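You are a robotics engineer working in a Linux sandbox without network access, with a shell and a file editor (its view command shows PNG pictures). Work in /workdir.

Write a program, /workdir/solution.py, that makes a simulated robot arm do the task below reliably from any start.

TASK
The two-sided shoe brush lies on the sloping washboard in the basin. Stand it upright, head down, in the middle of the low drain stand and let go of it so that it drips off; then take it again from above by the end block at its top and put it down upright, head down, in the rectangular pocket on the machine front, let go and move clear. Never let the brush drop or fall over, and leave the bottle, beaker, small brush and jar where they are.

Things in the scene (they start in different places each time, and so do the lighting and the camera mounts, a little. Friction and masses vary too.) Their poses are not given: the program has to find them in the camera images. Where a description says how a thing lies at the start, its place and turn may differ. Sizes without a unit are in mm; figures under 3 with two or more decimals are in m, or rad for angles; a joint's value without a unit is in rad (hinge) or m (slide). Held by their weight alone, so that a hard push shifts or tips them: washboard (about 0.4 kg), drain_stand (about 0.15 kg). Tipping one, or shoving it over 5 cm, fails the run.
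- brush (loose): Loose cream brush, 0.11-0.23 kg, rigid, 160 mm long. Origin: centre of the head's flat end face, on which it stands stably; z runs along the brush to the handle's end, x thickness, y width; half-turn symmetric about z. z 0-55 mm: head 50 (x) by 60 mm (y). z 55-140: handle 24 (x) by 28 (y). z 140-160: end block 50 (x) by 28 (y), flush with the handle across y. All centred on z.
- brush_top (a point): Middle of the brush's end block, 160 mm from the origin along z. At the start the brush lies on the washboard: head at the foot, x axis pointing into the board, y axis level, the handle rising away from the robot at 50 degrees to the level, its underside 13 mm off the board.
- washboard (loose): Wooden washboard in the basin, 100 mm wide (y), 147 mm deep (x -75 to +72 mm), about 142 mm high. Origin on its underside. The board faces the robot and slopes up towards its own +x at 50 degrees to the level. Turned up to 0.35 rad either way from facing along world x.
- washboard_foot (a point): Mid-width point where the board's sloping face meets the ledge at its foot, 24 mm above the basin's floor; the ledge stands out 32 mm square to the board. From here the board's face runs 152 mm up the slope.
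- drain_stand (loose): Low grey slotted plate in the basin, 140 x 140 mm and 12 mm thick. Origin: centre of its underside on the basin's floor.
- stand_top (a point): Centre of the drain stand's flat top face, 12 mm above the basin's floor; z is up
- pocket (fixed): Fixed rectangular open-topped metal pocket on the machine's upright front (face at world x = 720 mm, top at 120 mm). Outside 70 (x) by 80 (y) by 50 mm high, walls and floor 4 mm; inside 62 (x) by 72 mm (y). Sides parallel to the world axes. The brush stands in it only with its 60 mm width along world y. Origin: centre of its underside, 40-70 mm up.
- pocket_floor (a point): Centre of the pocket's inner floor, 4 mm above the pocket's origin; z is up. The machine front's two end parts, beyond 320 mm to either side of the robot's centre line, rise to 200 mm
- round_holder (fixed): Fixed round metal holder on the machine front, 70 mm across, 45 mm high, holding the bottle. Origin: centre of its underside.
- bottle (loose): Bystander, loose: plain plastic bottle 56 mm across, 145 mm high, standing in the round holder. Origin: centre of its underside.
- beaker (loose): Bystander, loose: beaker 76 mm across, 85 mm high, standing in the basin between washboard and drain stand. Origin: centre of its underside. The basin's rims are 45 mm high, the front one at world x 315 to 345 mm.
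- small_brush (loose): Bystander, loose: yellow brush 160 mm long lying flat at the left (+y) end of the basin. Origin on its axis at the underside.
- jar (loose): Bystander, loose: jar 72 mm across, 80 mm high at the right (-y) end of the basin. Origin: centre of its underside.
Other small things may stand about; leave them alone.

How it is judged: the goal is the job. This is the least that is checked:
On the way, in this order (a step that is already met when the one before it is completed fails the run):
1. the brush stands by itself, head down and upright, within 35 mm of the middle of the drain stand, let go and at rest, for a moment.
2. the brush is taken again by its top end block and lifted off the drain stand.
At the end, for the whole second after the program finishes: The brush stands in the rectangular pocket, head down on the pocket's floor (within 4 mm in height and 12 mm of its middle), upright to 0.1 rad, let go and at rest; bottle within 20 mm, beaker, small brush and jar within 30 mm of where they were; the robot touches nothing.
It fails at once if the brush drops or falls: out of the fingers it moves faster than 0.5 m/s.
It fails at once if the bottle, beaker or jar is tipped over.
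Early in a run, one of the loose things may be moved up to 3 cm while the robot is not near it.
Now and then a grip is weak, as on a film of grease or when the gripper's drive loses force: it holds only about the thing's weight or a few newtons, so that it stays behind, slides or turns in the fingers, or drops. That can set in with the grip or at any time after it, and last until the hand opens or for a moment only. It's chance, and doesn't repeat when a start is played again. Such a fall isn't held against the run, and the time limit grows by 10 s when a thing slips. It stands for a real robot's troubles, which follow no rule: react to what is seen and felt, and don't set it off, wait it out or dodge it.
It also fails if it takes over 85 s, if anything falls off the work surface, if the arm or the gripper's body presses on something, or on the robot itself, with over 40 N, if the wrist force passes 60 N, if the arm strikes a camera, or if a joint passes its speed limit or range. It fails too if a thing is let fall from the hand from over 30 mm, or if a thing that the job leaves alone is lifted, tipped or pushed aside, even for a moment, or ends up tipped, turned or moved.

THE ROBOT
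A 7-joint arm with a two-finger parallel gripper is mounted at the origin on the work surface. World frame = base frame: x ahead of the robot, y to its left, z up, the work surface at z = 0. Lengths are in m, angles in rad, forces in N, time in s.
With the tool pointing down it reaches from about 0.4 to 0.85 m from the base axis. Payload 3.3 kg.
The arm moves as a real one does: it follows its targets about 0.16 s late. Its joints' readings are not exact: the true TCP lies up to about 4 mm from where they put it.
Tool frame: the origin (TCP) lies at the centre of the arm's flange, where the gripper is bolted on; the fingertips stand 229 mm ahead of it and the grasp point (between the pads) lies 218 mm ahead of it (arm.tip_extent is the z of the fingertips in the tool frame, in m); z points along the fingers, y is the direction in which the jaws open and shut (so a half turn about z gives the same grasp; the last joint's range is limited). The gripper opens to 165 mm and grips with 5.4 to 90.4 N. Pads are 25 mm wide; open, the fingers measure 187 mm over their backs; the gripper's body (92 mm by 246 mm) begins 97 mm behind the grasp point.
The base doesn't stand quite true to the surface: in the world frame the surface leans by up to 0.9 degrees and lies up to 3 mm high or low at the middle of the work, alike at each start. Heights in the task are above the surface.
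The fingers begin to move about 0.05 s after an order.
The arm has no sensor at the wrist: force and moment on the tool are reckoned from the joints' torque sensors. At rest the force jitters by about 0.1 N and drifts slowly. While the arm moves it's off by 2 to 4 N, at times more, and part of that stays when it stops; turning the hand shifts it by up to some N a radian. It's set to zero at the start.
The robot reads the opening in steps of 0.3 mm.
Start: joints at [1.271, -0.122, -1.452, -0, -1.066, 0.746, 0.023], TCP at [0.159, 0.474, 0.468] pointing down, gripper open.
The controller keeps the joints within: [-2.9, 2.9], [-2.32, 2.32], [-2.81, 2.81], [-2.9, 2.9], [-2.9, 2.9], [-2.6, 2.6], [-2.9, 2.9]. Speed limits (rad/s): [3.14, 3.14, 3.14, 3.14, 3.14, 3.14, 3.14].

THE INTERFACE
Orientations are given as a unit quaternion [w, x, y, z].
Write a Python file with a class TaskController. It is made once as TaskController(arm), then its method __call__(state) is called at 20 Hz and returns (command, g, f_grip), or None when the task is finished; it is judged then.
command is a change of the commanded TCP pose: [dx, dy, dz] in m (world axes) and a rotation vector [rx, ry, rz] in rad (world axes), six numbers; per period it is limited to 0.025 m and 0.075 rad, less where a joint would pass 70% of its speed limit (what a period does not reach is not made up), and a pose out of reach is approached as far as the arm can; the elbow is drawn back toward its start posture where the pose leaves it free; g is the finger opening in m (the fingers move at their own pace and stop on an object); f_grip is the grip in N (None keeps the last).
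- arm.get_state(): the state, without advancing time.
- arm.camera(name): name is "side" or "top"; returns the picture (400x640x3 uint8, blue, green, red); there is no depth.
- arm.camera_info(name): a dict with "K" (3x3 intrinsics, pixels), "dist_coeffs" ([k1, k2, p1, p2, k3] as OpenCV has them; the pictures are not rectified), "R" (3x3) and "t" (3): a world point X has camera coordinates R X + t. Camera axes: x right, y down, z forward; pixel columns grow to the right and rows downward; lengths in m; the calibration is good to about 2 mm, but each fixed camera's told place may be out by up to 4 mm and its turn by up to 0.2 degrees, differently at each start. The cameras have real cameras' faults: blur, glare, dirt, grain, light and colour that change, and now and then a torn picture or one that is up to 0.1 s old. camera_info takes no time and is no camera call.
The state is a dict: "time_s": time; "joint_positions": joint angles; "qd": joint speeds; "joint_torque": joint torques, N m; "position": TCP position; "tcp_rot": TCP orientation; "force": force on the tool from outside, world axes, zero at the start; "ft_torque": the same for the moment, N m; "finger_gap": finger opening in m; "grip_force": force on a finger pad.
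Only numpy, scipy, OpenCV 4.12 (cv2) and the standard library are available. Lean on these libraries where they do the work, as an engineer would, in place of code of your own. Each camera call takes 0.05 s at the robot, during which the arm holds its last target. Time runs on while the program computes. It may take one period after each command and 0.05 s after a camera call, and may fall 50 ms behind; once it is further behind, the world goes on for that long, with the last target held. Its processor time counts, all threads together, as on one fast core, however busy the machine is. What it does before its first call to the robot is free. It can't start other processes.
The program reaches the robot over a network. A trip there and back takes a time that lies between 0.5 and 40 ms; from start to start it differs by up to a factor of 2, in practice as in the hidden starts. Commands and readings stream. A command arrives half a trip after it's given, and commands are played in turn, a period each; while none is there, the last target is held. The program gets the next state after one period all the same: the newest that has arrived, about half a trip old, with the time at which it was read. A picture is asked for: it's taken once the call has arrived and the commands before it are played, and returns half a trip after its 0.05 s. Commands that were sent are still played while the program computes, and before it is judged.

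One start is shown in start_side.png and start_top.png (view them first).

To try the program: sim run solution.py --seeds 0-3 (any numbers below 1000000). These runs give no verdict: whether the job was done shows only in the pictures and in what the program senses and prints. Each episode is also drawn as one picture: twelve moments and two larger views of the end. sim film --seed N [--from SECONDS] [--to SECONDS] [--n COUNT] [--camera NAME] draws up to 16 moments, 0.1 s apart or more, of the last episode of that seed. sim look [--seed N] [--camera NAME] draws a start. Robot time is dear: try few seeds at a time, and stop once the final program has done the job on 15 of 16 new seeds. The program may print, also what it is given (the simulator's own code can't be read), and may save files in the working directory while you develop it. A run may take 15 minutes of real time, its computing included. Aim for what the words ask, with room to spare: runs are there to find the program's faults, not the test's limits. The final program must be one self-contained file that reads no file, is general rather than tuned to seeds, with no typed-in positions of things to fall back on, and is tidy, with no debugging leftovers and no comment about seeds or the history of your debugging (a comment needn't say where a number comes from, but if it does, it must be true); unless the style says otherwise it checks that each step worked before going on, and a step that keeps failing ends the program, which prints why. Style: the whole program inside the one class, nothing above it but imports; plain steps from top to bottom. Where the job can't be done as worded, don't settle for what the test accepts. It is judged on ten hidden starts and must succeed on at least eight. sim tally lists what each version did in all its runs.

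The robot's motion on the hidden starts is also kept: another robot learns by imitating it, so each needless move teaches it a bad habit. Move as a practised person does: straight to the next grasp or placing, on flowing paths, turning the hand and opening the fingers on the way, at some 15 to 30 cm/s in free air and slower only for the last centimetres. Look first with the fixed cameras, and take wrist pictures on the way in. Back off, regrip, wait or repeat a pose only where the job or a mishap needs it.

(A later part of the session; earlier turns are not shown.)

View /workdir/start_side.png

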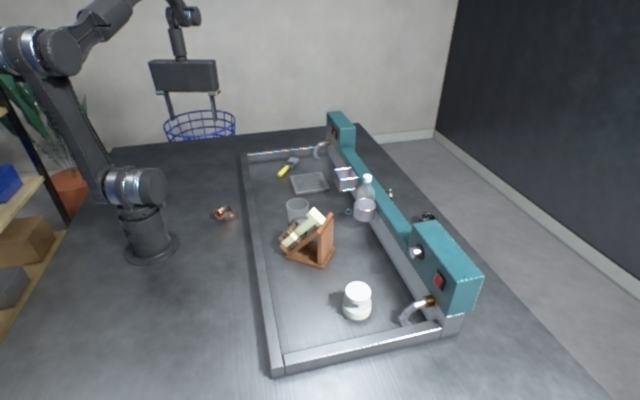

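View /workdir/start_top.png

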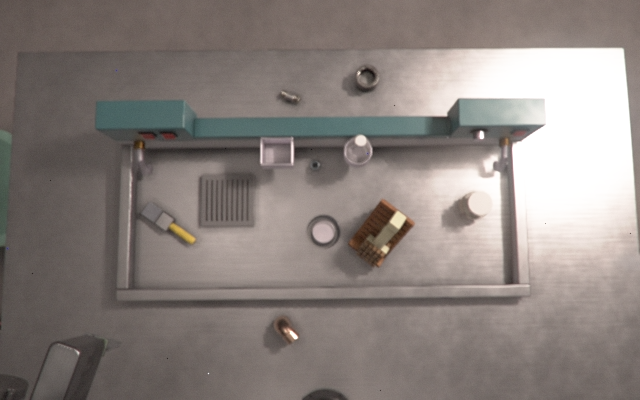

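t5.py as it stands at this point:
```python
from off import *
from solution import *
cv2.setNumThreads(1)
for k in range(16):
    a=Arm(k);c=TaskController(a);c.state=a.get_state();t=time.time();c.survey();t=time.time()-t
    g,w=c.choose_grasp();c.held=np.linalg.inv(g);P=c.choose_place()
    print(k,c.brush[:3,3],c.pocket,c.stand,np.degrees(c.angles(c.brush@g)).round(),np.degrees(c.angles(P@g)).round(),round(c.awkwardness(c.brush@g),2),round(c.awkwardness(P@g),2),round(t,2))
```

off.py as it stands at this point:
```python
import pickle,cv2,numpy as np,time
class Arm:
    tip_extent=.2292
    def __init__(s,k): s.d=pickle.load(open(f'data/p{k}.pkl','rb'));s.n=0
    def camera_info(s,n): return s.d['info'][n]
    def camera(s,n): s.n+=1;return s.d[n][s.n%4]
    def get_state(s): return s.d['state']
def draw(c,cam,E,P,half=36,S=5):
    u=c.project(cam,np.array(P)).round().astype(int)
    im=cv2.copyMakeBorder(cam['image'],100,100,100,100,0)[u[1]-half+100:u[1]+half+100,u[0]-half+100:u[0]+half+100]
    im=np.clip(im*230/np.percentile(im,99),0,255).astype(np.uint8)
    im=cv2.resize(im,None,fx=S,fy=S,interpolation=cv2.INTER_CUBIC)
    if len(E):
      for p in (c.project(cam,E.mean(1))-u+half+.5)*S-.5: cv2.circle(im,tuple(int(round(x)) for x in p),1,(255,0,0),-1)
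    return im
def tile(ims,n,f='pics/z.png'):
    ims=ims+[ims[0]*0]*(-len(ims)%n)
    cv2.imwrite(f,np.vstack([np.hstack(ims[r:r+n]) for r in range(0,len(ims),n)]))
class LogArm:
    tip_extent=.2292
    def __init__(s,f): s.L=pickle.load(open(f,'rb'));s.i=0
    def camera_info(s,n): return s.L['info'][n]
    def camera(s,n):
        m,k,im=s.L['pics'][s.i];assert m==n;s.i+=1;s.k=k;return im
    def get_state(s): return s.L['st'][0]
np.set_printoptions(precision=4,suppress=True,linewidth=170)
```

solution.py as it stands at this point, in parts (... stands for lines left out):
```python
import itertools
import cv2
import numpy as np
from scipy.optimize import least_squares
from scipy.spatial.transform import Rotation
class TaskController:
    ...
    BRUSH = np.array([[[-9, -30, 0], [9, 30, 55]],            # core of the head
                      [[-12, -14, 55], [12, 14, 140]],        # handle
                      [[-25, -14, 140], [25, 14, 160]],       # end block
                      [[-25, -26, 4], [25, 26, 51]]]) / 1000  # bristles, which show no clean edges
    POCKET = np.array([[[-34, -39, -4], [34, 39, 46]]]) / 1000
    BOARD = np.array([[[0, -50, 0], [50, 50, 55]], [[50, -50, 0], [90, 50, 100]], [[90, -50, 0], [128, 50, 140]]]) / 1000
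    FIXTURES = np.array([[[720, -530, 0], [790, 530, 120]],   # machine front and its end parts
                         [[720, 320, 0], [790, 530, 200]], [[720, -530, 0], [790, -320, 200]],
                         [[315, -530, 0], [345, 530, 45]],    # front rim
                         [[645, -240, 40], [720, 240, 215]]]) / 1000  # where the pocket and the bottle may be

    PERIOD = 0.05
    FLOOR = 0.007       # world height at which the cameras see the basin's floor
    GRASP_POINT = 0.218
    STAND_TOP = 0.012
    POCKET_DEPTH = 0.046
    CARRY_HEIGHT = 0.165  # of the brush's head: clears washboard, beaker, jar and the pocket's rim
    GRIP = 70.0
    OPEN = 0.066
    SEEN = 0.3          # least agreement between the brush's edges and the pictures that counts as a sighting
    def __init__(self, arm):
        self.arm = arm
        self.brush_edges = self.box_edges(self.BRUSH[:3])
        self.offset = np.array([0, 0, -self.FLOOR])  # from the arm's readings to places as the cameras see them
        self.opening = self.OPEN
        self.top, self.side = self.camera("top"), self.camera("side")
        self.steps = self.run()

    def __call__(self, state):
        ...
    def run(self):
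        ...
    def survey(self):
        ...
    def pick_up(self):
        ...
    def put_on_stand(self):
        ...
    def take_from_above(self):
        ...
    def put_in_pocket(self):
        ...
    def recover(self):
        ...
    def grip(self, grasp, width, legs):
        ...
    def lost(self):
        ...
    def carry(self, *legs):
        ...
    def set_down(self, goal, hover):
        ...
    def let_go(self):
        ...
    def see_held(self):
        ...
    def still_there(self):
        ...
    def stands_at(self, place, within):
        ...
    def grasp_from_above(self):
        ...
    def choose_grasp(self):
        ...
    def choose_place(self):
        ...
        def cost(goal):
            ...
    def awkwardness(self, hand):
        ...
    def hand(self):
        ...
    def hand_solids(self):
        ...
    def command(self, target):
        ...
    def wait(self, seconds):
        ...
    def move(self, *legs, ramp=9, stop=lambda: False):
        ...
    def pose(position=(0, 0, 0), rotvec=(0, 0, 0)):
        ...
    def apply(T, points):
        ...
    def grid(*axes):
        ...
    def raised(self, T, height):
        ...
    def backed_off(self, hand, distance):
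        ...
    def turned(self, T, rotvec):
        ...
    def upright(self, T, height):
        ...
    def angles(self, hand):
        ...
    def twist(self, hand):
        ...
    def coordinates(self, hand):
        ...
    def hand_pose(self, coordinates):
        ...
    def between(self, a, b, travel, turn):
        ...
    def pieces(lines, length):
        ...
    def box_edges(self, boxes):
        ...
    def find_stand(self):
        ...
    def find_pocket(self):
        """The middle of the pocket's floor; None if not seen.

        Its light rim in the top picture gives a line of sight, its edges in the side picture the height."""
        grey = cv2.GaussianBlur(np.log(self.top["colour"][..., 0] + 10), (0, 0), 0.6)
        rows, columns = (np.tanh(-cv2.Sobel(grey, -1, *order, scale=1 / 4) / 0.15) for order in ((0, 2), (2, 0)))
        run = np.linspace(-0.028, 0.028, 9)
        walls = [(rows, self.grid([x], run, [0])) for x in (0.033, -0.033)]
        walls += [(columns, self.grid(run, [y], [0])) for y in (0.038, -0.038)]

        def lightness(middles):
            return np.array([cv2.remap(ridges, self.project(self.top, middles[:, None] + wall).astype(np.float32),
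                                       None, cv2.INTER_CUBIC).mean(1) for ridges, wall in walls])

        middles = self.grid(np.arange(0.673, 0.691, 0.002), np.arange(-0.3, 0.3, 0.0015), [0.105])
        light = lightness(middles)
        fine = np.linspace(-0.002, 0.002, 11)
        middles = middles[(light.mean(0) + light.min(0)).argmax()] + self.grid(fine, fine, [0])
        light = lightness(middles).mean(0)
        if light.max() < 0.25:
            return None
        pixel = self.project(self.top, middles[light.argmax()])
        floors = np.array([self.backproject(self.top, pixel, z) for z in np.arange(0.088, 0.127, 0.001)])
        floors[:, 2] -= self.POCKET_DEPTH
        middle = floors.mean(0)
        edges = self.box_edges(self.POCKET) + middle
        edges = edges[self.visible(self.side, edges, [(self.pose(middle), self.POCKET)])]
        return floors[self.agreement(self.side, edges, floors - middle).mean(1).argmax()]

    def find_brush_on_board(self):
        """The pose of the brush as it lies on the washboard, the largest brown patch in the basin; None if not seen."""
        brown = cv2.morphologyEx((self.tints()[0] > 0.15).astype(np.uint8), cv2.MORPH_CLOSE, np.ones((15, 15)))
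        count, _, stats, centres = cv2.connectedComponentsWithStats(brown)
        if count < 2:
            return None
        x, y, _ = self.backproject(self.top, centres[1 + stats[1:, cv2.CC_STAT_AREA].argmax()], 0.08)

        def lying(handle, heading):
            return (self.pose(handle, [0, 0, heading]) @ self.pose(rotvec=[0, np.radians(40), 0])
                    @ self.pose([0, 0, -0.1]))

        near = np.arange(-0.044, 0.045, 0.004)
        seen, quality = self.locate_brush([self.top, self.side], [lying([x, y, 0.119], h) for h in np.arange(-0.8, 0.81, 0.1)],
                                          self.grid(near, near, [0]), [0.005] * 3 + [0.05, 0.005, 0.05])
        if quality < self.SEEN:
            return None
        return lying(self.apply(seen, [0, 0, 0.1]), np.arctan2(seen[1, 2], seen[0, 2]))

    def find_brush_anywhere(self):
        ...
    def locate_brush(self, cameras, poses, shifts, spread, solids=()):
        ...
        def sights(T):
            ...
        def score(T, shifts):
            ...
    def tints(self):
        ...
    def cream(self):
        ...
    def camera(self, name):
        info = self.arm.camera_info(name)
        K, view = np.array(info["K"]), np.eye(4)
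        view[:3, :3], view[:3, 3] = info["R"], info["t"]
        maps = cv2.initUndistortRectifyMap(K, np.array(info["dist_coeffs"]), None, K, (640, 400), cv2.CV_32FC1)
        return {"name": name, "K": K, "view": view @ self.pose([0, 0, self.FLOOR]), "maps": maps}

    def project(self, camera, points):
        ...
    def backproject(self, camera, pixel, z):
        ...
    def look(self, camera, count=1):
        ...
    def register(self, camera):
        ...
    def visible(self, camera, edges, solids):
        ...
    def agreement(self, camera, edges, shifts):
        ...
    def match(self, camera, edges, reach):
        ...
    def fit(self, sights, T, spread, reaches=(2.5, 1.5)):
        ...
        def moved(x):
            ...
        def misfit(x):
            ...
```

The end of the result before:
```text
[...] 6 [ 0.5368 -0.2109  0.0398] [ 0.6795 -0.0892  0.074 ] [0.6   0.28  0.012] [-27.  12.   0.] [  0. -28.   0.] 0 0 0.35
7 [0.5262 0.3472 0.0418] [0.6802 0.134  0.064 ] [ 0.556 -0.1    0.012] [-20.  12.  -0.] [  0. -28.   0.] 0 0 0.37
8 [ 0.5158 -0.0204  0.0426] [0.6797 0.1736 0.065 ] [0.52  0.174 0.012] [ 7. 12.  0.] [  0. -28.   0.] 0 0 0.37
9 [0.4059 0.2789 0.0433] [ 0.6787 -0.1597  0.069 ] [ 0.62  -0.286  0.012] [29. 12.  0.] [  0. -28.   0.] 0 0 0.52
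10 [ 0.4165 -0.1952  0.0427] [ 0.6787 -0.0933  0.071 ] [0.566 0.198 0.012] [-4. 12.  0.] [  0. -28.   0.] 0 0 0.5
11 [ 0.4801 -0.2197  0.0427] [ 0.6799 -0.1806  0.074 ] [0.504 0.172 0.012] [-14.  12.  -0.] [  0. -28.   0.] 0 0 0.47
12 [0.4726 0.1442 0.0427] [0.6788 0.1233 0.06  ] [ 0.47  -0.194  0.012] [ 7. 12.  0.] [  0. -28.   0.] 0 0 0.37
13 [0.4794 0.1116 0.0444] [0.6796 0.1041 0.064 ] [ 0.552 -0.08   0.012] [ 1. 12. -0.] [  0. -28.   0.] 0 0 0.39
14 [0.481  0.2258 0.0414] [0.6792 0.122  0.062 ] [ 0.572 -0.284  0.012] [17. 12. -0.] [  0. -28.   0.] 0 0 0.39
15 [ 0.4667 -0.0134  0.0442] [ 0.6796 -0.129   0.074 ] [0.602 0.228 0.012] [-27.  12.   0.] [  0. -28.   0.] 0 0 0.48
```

```bash
cd /workdir; python3 - <<'E'
s=open('solution.py').read()
i=s.index("        middles = self.grid(np.arange(0.673");j=s.index("    def find_brush_on_board")
s=s[:i]+'''        # The rim's middle lies 40 mm off the machine's face, 90 to 120 mm up, anywhere between the end parts.
        middles = self.grid([0.68], np.arange(-0.3, 0.3, 0.001), np.arange(0.09, 0.125, 0.005))
        light = lightness(middles)
        best = (light.mean(0) + light.min(0)).argmax()
        if light[:, best].mean() < 0.2:
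            return None
        pixel = self.project(self.top, middles[best])
        rims = np.array([self.backproject(self.top, pixel, z) for z in np.arange(0.088, 0.127, 0.001)])
        floor = rims.mean(0) - [0, 0, self.POCKET_DEPTH]
        edges = self.box_edges(self.POCKET) + floor
        edges = edges[self.visible(self.side, edges, [(self.pose(floor), self.POCKET)])]
        _, y, z = rims[self.agreement(self.side, edges, rims - rims.mean(0)).mean(1).argmax()]
        fine = np.linspace(-0.002, 0.002, 11)
        middles = self.grid(0.68 + fine, y + fine, [z])
        return middles[lightness(middles).mean(0).argmax()] - [0, 0, self.POCKET_DEPTH]

'''+s[j:]
open('solution.py','w').write(s)
E
python3 t5.py | cut -c1-60; cat solution.py logw.py > dev.py; time sim run dev.py --seeds 2-5
```

```text
0 [ 0.5081 -0.2342  0.0429] [ 0.6796 -0.1484  0.064 ] [0.47 
1 [0.4372 0.1546 0.0433] [0.6808 0.1648 0.076 ] [ 0.464 -0.1
2 [0.5046 0.2425 0.0428] [ 0.6788 -0.1715  0.061 ] [ 0.602 -
3 [ 0.4432 -0.1604  0.041 ] [0.6796 0.163  0.053 ] [0.576 0.
4 [ 0.4743 -0.2162  0.0416] [ 0.6796 -0.1756  0.057 ] [0.596
5 [0.4638 0.1206 0.0432] [0.6796 0.1866 0.072 ] [ 0.586 -0.1
6 [ 0.5368 -0.2109  0.0398] [ 0.6796 -0.0892  0.073 ] [0.6  
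7 [0.5262 0.3472 0.0418] [0.6804 0.1341 0.063 ] [ 0.556 -0.1
8 [ 0.5158 -0.0204  0.0426] [0.6796 0.1736 0.064 ] [0.52  0.
9 [0.4059 0.2789 0.0433] [ 0.6788 -0.1598  0.069 ] [ 0.62  -
10 [ 0.4165 -0.1952  0.0427] [ 0.6784 -0.0931  0.072 ] [0.56
11 [ 0.4801 -0.2197  0.0427] [ 0.68  -0.181  0.074] [0.504 0
12 [0.4726 0.1442 0.0427] [0.6792 0.1236 0.059 ] [ 0.47  -0.
13 [0.4794 0.1116 0.0444] [0.6796 0.1041 0.064 ] [ 0.552 -0.
14 [0.481  0.2258 0.0414] [0.6788 0.1221 0.062 ] [ 0.572 -0.
15 [ 0.4667 -0.0134  0.0442] [ 0.6792 -0.129   0.075 ] [0.60
seed 2: ran (20.28 s)
  peaks (forces smoothed over 0.04 s; joint_speed as a share of its limit): {'wrist_N': 11.1, 'joint_speed': 0.33}
  printed:
    /workdir/logs/r5.pkl
    stand [470. 126.  12.]
    pocket [ 678.4 -147.8   65. ]
    0.0 find_brush_on_board q=0.58 [ 508.8 -233.9   42. ] d [ 5.5 16.5 -0.4] [ -0.9  -0.4 -18.8]
    4.1 pick_up q=0.49 [ 508.1 -233.7   42.5] d [ 0.   0.  -0.1] [-0.1 -0.1 -0. ]
    stand [484. 136.  12.]
    8.9 see_held q=0.56 [489.9 137.   52.3] d [5.  0.  1.7] [-0.  0. -0.]
    8.9 see_held q=0.56 [489.6 137.   52.3] d [4.7 0.  1.7] [-0.   0.2 -0. ]
    touch 1.0 [-2.6 -2.3  6.3] offset [ 0.  0. -7.]
    11.4 put_on_stand q=0.62 [487.6 138.1  13.4] d [-1.6  0.9  1.4] [-0. -0. -0.]
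    16.1 see_held q=0.55 [ 675.7 -147.   131.4] d [-3.1 -0.  -2.7] [ 0.  -0.1 -0. ]
    16.1 see_held q=0.56 [ 676.  -147.   131.5] d [-2.8 -0.  -2.7] [ 0.  -0.2 -0. ]
    touch -1.2 [-2.9 -1.   8.3] offset [-0.   0.9 -7. ]
    18.9 still_there q=0.50 [ 679.1 -147.5   65.2] d [-1.5 -0.4  0.2] [-0.  0. -0.]
    Done: the brush stands in the pocket.
seed 3: ran (18.52 s, 0.07 s of it while the program computed)
  peaks (forces smoothed over 0.04 s; joint_speed as a share of its limit): {'wrist_N': 8.5, 'joint_speed': 0.33}
  printed:
    /workdir/logs/r2.pkl
    stand [ 464. -132.   12.]
    pocket [680.8 164.8  76. ]
    0.0 find_brush_on_board q=0.63 [437.  154.4  43.5] d [ 5.5 -4.9  1.2] [1.8 0.2 7.2]
    2.9 pick_up q=0.56 [438.5 159.9  42.5] d [ 1.3  5.4 -0.9] [-0.1 -0.2 -4.5]
    stand [ 486. -140.   12.]
    7.3 see_held q=0.59 [ 493.2 -139.9   48. ] d [ 6.3  0.  -2.1] [ 0. -0. -0.]
    7.3 see_held q=0.59 [ 493.2 -139.9   48. ] d [ 6.3  0.  -2.1] [ 0.  0. -0.]
    touch 0.6 [-2.2 -2.1  3.9] offset [ 0.  0. -7.]
    9.7 put_on_stand q=0.66 [ 489.3 -141.8   14.2] d [-1.3 -1.4  2.2] [ 0.  -0.1 -0. ]
    14.4 see_held q=0.55 [678.3 163.6 147. ] d [-2.6 -0.   0.5] [ 0. -0. -0.]
    14.4 see_held q=0.55 [678.3 163.6 147. ] d [-2.6 -0.   0.5] [ 0.  -0.1  0. ]
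    touch -1.1 [-1.4 -2.8  3.6] offset [ 0.  -1.4 -7. ]
    17.1 still_there q=0.54 [681.7 165.8  75.7] d [-1.2  0.2 -0.3] [-0. -0. -0.]
    Done: the brush stands in the pocket.
seed 4: ran (19.61 s, 0.05 s of it while the program computed)
  peaks (forces smoothed over 0.04 s; joint_speed as a share of its limit): {'wrist_N': 9.5, 'joint_speed': 0.36}
  printed:
    /workdir/logs/r3.pkl
    stand [596.  64.  12.]
    pocket [ 679.6 -176.2   56. ]
    0.0 find_brush_on_board q=0.60 [ 474.6 -216.6   41.5] d [24.5 46.5 -0.9] [ -1.   0. -40.]
    4.1 pick_up q=0.60 [ 479.9 -213.4   41.8] d [ 5.7  2.9 -0.1] [-0.4 -0.4 -4.5]
    stand [614.  54.  12.]
    8.7 see_held q=0.55 [615.2  54.5  52.2] d [4.  0.  1.9] [ 0. -0. -0.]
    8.7 see_held q=0.55 [615.4  54.5  52.2] d [4.3 0.  2. ] [ 0.  -0.2  0. ]
    touch 1.7 [0.8 2.4 7.3] offset [ 0.  0. -7.]
    11.1 put_on_stand q=0.55 [614.7  54.6  14.8] d [-1.5 -0.3  2.8] [ 0. -0. -0.]
    15.6 see_held q=0.55 [ 676.7 -176.   123.2] d [-2.9 -0.  -1.1] [-0.  0.  0.]
    15.6 see_held q=0.55 [ 676.6 -176.   123.1] d [-3.1 -0.  -1.1] [-0.   0.1  0. ]
    touch 1.2 [-1.3  2.9  5.2] offset [ 0.  -0.3 -7. ]
    18.2 still_there q=0.54 [ 682.4 -173.4   55.5] d [ 0.5  2.5 -0.5] [-0. -0. -0.]
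    Done: the brush stands in the pocket.
seed 5: ran (18.25 s, 0.06 s of it while the program computed)
  peaks (forces smoothed over 0.04 s; joint_speed as a share of its limit): {'wrist_N': 9.76, 'joint_speed': 0.33}
  printed:
    /workdir/logs/r4.pkl
    stand [ 586. -102.   12.]
    pocket [679.6 186.6  72. ]
    0.0 find_brush_on_board q=0.60 [463.7 120.5  43.4] d [ 8.1 14.8  1.1] [ 1.6  0.  -2.6]
    3.1 pick_up q=0.48 [464.1 122.6  42.3] d [ 0.3  2.1 -1.1] [-0. -0.  0.]
    stand [560. -90.  12.]
    7.1 see_held q=0.49 [566.1 -89.7  50. ] d [ 4.8  0.  -0.7] [-0.   0.1 -0. ]
    7.1 see_held q=0.49 [564.8 -89.7  50.1] d [ 3.6  0.  -0.5] [-0.   0.8 -0. ]
    touch 1.4 [-0.6 -0.8  7.9] offset [ 0.  0. -7.]
    9.5 put_on_stand q=0.53 [564.3 -90.7  14.3] d [-0.9 -0.5  2.3] [-0.  0.  0.]
    14.1 see_held q=0.48 [677.5 185.6 142.5] d [-2.6 -0.   0.6] [-0. -0.  0.]
    14.1 see_held q=0.49 [679.  185.6 142.7] d [-1.1 -0.   0.8] [-0.  -0.9  0. ]
    touch -0.7 [ 1.1 -2.2  7.5] offset [ 0.  -0.5 -7. ]
    16.9 still_there q=0.47 [681.3 187.   72.4] d [-0.7 -0.2  0.4] [ 0.  0. -0.]
    Done: the brush stands in the pocket.
seed 2 drawn, picture: /workdir/pics/film_22_2.png
seed 3 drawn, picture: /workdir/pics/film_22_3.png
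seed 4 drawn, picture: /workdir/pics/film_22_4.png
seed 5 drawn, picture: /workdir/pics/film_22_5.png
4 run

real	0m58.223s
user	0m0.051s
sys	0m0.016s
```

```bash
cd /workdir; cat > t6.py <<'E'
from off import *
from solution import *
import sys
ims=[]
for f in sys.argv[1:]:
    a=LogArm(f);c=TaskController(a);c.state=a.L['st'][0];c.survey()
    for i in range(6,len(a.L['pics'])):
        n=a.L['pics'][i][0];cam=getattr(c,n);c.look(cam);c.state=a.L['st'][a.k-1];H=c.hand()
        if i==7: S=c.find_stand()
        if i==9:
            b=np.array([[[-.07,-.07,-.001],[.07,.07,0]]])+S;ims.append(draw(c,cam,c.box_edges(b),S,45,4))
        if i==10: ims.append(draw(c,cam,c.box_edges(b),S+[0,0,.06],45,4))
        if i==11:
            b=c.hand_solids()[0][1][3:];E=c.apply(H,c.box_edges(b));ims.append(draw(c,cam,E[c.visible(cam,E,[(H,b)])],H[:3,3],18,10))
        if i==12: ims.append(draw(c,cam,[],c.pocket+[0,0,.07],36,5))
tile(ims,4)
E
python3 t6.py logs/r[2-5].pkl
```

View /workdir/pics/z.png

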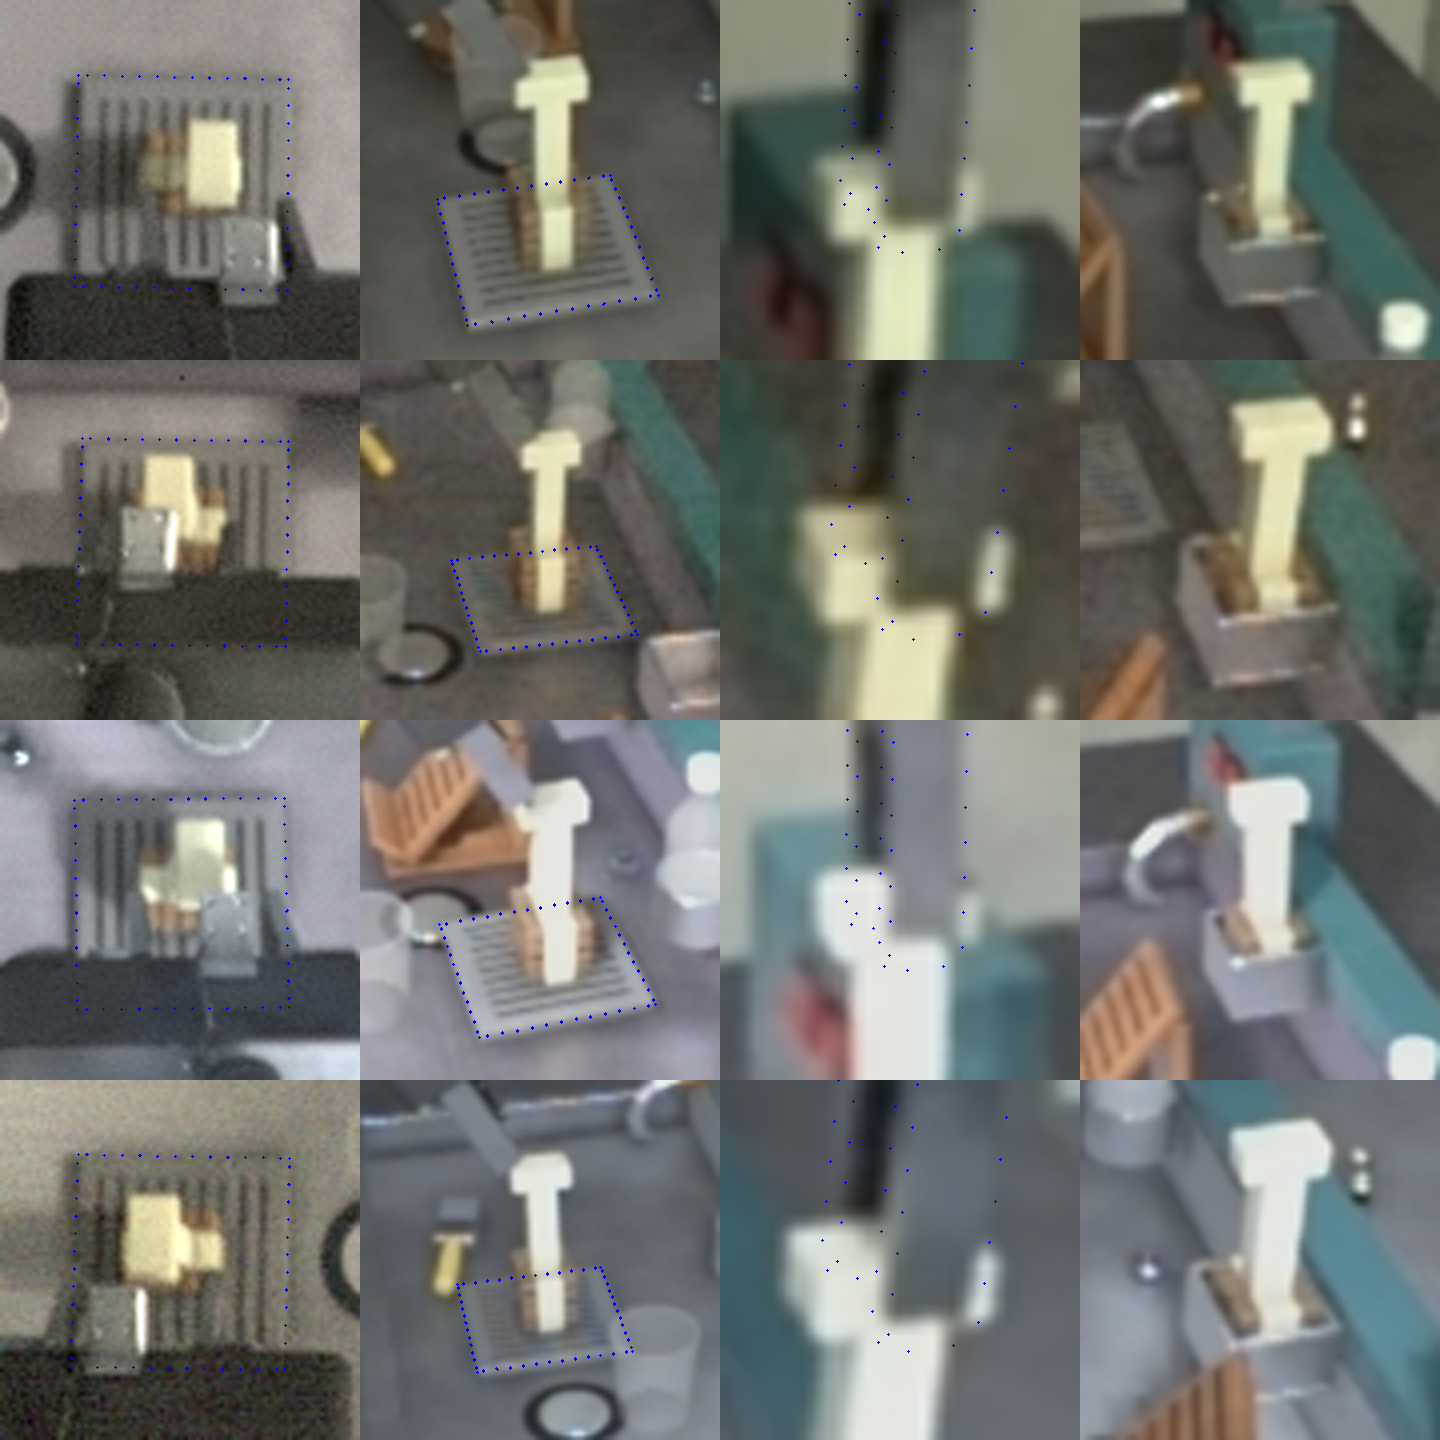

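```bash
cd /workdir; python3 - <<'E'
s=open('solution.py').read()
s=s.replace("""    FLOOR = 0.007       # world height at which the cameras see the basin's floor
""","""    FLOOR_FOR_ARM, FLOOR_FOR_CAMERAS = 0.003, 0.007  # world height of the basin's floor, as each of them has it
""").replace("-self.FLOOR]","-self.FLOOR_FOR_ARM]").replace("self.FLOOR]","self.FLOOR_FOR_CAMERAS]").replace("0.151]","0.152]")
open('solution.py','w').write(s)
E
cat solution.py logw.py > dev.py; sim run dev.py --seeds 6-13 | grep -v -e drawn -e printed | sed 's/(forces.*limit)//' | uniq -w 18
```

```text
seed 6: ran (20.93 s, 0.05 s of it while the program computed)
  peaks : {'wrist_N': 10.03, 'joint_speed': 0.36}
    /workdir/logs/r8.pkl
    stand [600. 280.  12.]
    pocket [680.  -89.2  73. ]
    0.0 find_brush_on_board q=0.61 [ 537.3 -211.1   39.3] d [ 1.9 13.4 -3.1] [ -1.3  -0.1 -28.6]
    4.2 pick_up q=0.56 [ 540.9 -208.2   39.4] d [ 4.1  2.7 -0.4] [-0.5 -0.9 -4.5]
    stand [624. 276.  12.]
    9.4 see_held q=0.50 [624.7 275.5  51.5] d [-1.  -0.   1.6] [ 0. -0. -0.]
    touch 0.5 [-3.2 -2.7 12.4] offset [ 0.  0. -3.]
    11.8 put_on_stand q=0.55 [627.8 278.1  12.1] d [-0.4  0.3  0.1] [ 0. -0. -0.]
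    16.7 see_held q=0.51 [677.6 -89.3 140.7] d [-1.8 -0.  -2.7] [ 0.  -0.1  0. ]
    touch -4.6 [-1.4 -2.5  6.6] offset [-0.   0.3 -3. ]
    19.6 still_there q=0.36 [677.9 -97.5  72.9] d [-4.3 -8.8 -0.1] [-0. -0.  0.]
    Done: the brush stands in the pocket.
seed 7: ran (18.86 s, 0.07 s of it while the program computed)
  peaks : {'wrist_N': 11.07, 'joint_speed': 0.33}
    /workdir/logs/r6.pkl
    stand [ 556. -100.   12.]
    pocket [680.4 134.1  63. ]
    0.0 find_brush_on_board q=0.59 [526.6 346.7  41.2] d [ 9.4 28.  -1.2] [ -1.8  -0.1 -21.6]
    2.9 pick_up q=0.58 [526.7 349.2  39.9] d [ 0.6  2.3 -1.8] [-0.   0.   4.5]
    stand [ 542. -108.   12.]
    7.8 see_held q=0.50 [ 544.3 -107.8   49.1] d [ 1.1 -0.  -1.3] [ 0.  -0.1  0. ]
    touch -0.1 [-2.2  0.3  8.7] offset [ 0.  0. -3.]
    10.2 put_on_stand q=0.56 [ 545.5 -108.3   14.6] d [-2.9 -1.4  2.6] [-0. -0. -0.]
    14.7 see_held q=0.55 [679.1 133.2 132.7] d [-2.1 -0.   0.6] [ 0. -0. -0.]
    touch -0.1 [-1.7 -0.9  7.2] offset [ 0.  -1.4 -3. ]
    17.5 still_there q=0.49 [683.  135.1  63.1] d [0.2 0.1 0.1] [-0. -0. -0.]
    Done: the brush stands in the pocket.
seed 8: ran (18.36 s, 0.12 s of it while the program computed)
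  peaks : {'wrist_N': 11.54, 'joint_speed': 0.32}
    /workdir/logs/r7.pkl
    stand [518. 174.  12.]
    pocket [680.  173.6  64. ]
    0.0 find_brush_on_board q=0.58 [515.8 -20.6  42.7] d [  3.6 -15.3   0.3] [-0.8 -0.   6.3]
    3.6 pick_up q=0.46 [516.2 -15.2  42.2] d [ 0.3  5.4 -0.5] [-0.1 -0.1 -4.5]
    stand [534. 178.  12.]
    7.6 see_held q=0.48 [537.8 177.3  50.1] d [ 2.3 -0.  -0.3] [ 0.   0.1 -0. ]
    touch 1.6 [-3.9  5.4  9. ] offset [ 0.  0. -3.]
    10.1 put_on_stand q=0.60 [537.1 180.7  14.5] d [-1.8  1.2  2.5] [ 0. -0. -0.]
    14.0 see_held q=0.57 [678.7 174.  131.5] d [-1.5 -0.  -1.9] [ 0. -0. -0.]
    touch -6.6 [-1.4  4.3  4.3] offset [-0.   1.2 -3. ]
    17.0 still_there q=0.51 [678.9 167.9  62.2] d [-3.1 -6.4 -1.8] [ 0. -0. -0.]
    Done: the brush stands in the pocket.
seed 9: ran (18.62 s, 0.12 s of it while the program computed)
  peaks : {'wrist_N': 9.77, 'joint_speed': 0.36}
    /workdir/logs/r9.pkl
    stand [ 620. -286.   12.]
    pocket [ 678.8 -159.4   69. ]
    0.0 find_brush_on_board q=0.55 [405.9 278.9  43.1] d [  8.8 -27.1   0.7] [ 0.5  0.3 30.1]
    2.5 pick_up q=0.45 [405.  282.1  43.3] d [-1.1  3.2  0.3] [-0.  -0.1 -4.5]
    stand [ 638. -278.   12.]
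    8.1 see_held q=0.51 [ 640.8 -277.9   47.5] d [ 1.4 -0.  -2.4] [-0.   0.1 -0. ]
    touch 2.5 [-3.5 -0.7  9.3] offset [ 0.  0. -3.]
    10.4 put_on_stand q=0.51 [ 642.2 -279.4   14.7] d [-1.4  0.1  2.7] [-0.  0. -0.]
    14.4 see_held q=0.49 [ 678.7 -159.6  138.6] d [-0.2  0.   0.1] [-0.  0. -0.]
    touch 0.6 [-3.4 -1.   6.7] offset [-0.   0.1 -3. ]
    17.2 still_there q=0.49 [ 680.  -158.8   69.7] d [-1.4  0.   0.7] [-0.  0. -0.]
    Done: the brush stands in the pocket.
seed 10: ran (20.24 s, 0.1 s of it while the program computed)
  peaks : {'wrist_N': 12.17, 'joint_speed': 0.32}
    /workdir/logs/r10.pkl
    stand [504. 172.  12.]
    pocket [ 680.  -180.6   74. ]
    0.0 find_brush_on_board q=0.61 [ 480.6 -220.1   42.2] d [ 6.1 19.6 -0.2] [ -0.4  -0.4 -13.8]
    4.2 pick_up q=0.52 [ 480.4 -219.8   42.7] d [ 0.4  0.1 -0. ] [-0. -0.  0.]
    stand [510. 152.  12.]
    8.9 see_held q=0.53 [513.8 152.5  53.9] d [2.5 0.  2.9] [ 0. -0. -0.]
    touch 3.9 [-2.6  0.5  9.6] offset [ 0.  0. -3.]
    11.2 put_on_stand q=0.63 [513.8 153.2  15.3] d [-1.6 -0.3  3.3] [ 0. -0. -0.]
    16.0 see_held q=0.51 [ 676.1 -179.6  142.8] d [-4.1 -0.  -1.7] [-0.   0.1  0. ]
    touch -0.1 [-2.1  1.1  9.4] offset [ 0.  -0.3 -3. ]
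    18.8 still_there q=0.52 [ 681.8 -179.7   74. ] d [-0.7  0.4  0. ] [-0. -0. -0.]
    Done: the brush stands in the pocket.
seed 11: ran (19.8 s)
  peaks : {'wrist_N': 9.16, 'joint_speed': 0.32}
    /workdir/logs/r11.pkl
    stand [568. 212.  12.]
    pocket [678.8 -92.9  72. ]
    0.0 find_brush_on_board q=0.56 [ 417.  -195.1   42.4] d [ 0.6 40.3 -0. ] [-1.2 -0.2 -5.2]
    3.8 pick_up q=0.52 [ 416.8 -195.1   42.7] d [ 0. -0.  0.] [-0.1 -0.1  0. ]
    stand [540. 202.  12.]
    8.6 see_held q=0.48 [542.4 201.4  50.3] d [ 1.  -0.   0.1] [-0.   0.1 -0. ]
    touch 1.7 [-4.1  0.4 10.4] offset [ 0.  0. -3.]
    10.9 put_on_stand q=0.53 [542.8 204.6  14. ] d [-1.4  1.5  2. ] [-0. -0. -0.]
    15.5 see_held q=0.45 [677.3 -92.4 139.7] d [-1.1 -0.  -2.6] [-0.   0.1  0. ]
    touch -3.4 [-2.6 -1.4  7.6] offset [-0.   1.5 -3. ]
    18.4 still_there q=0.40 [678.2 -98.4  72.7] d [-3.  -5.8  0.7] [-0.  0. -0.]
    Done: the brush stands in the pocket.
seed 12: ran (19.0 s, 0.1 s of it while the program computed)
  peaks : {'wrist_N': 9.96, 'joint_speed': 0.34}
    /workdir/logs/r12.pkl
    stand [ 470. -194.   12.]
    pocket [678.8 123.3  60. ]
    0.0 find_brush_on_board q=0.58 [472.5 144.1  42.6] d [  4.2 -20.4   0.2] [2.  0.2 9. ]
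    3.1 pick_up q=0.48 [473.  144.   42.2] d [ 0.4 -0.1 -0.2] [-0.  0.  0.]
    stand [ 458. -184.   12.]
    7.6 see_held q=0.45 [ 460.3 -183.9   49.8] d [ 1.4 -0.  -0.6] [-0.   0.1 -0. ]
    touch 2.0 [-4.   2.9  8.4] offset [ 0.  0. -3.]
    10.0 put_on_stand q=0.55 [ 461.2 -186.1   13.3] d [-1.7 -1.2  1.3] [ 0.  -0.1 -0. ]
    14.9 see_held q=0.47 [678.6 121.7 130.5] d [-1.1  0.   1.7] [ 0.  0. -0.]
    touch 0.9 [-1.6  0.7  5.9] offset [ 0.  -1.2 -3. ]
    17.6 still_there q=0.50 [680.9 128.6  58.3] d [-0.2  4.6 -1.7] [ 0. -0. -0.]
    Done: the brush stands in the pocket.
seed 13: ran (18.05 s, 0.11 s of it while the program computed)
  peaks : {'wrist_N': 6.7, 'joint_speed': 0.33}
    /workdir/logs/r13.pkl
    stand [552. -68.  12.]
    pocket [679.6 104.   65. ]
    0.0 find_brush_on_board q=0.60 [479.2 111.5  44.8] d [ 2.3 12.6  2.4] [1.3 0.2 2.7]
    3.1 pick_up q=0.50 [480.1 113.8  43.5] d [ 0.6  2.3 -1.1] [-0.  0. -0.]
    stand [546. -94.  12.]
    7.2 see_held q=0.57 [550.6 -93.7  49. ] d [ 3.3  0.  -1.8] [-0.   0.1 -0. ]
    touch 2.2 [1.2 3.8 5.7] offset [ 0.  0. -3.]
    9.5 put_on_stand q=0.56 [548.9 -94.4  15.2] d [-1.   0.1  3.2] [-0. -0. -0.]
    13.8 see_held q=0.54 [679.  103.  135.7] d [-1.2 -0.   1.2] [-0.  0. -0.]
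    touch -2.0 [1.8 2.1 5.8] offset [-0.   0.1 -3. ]
    16.7 still_there q=0.51 [679.9 103.8  63.9] d [-1.8 -0.9 -1.1] [ 0.  0. -0.]
    Done: the brush stands in the pocket.
8 run
```

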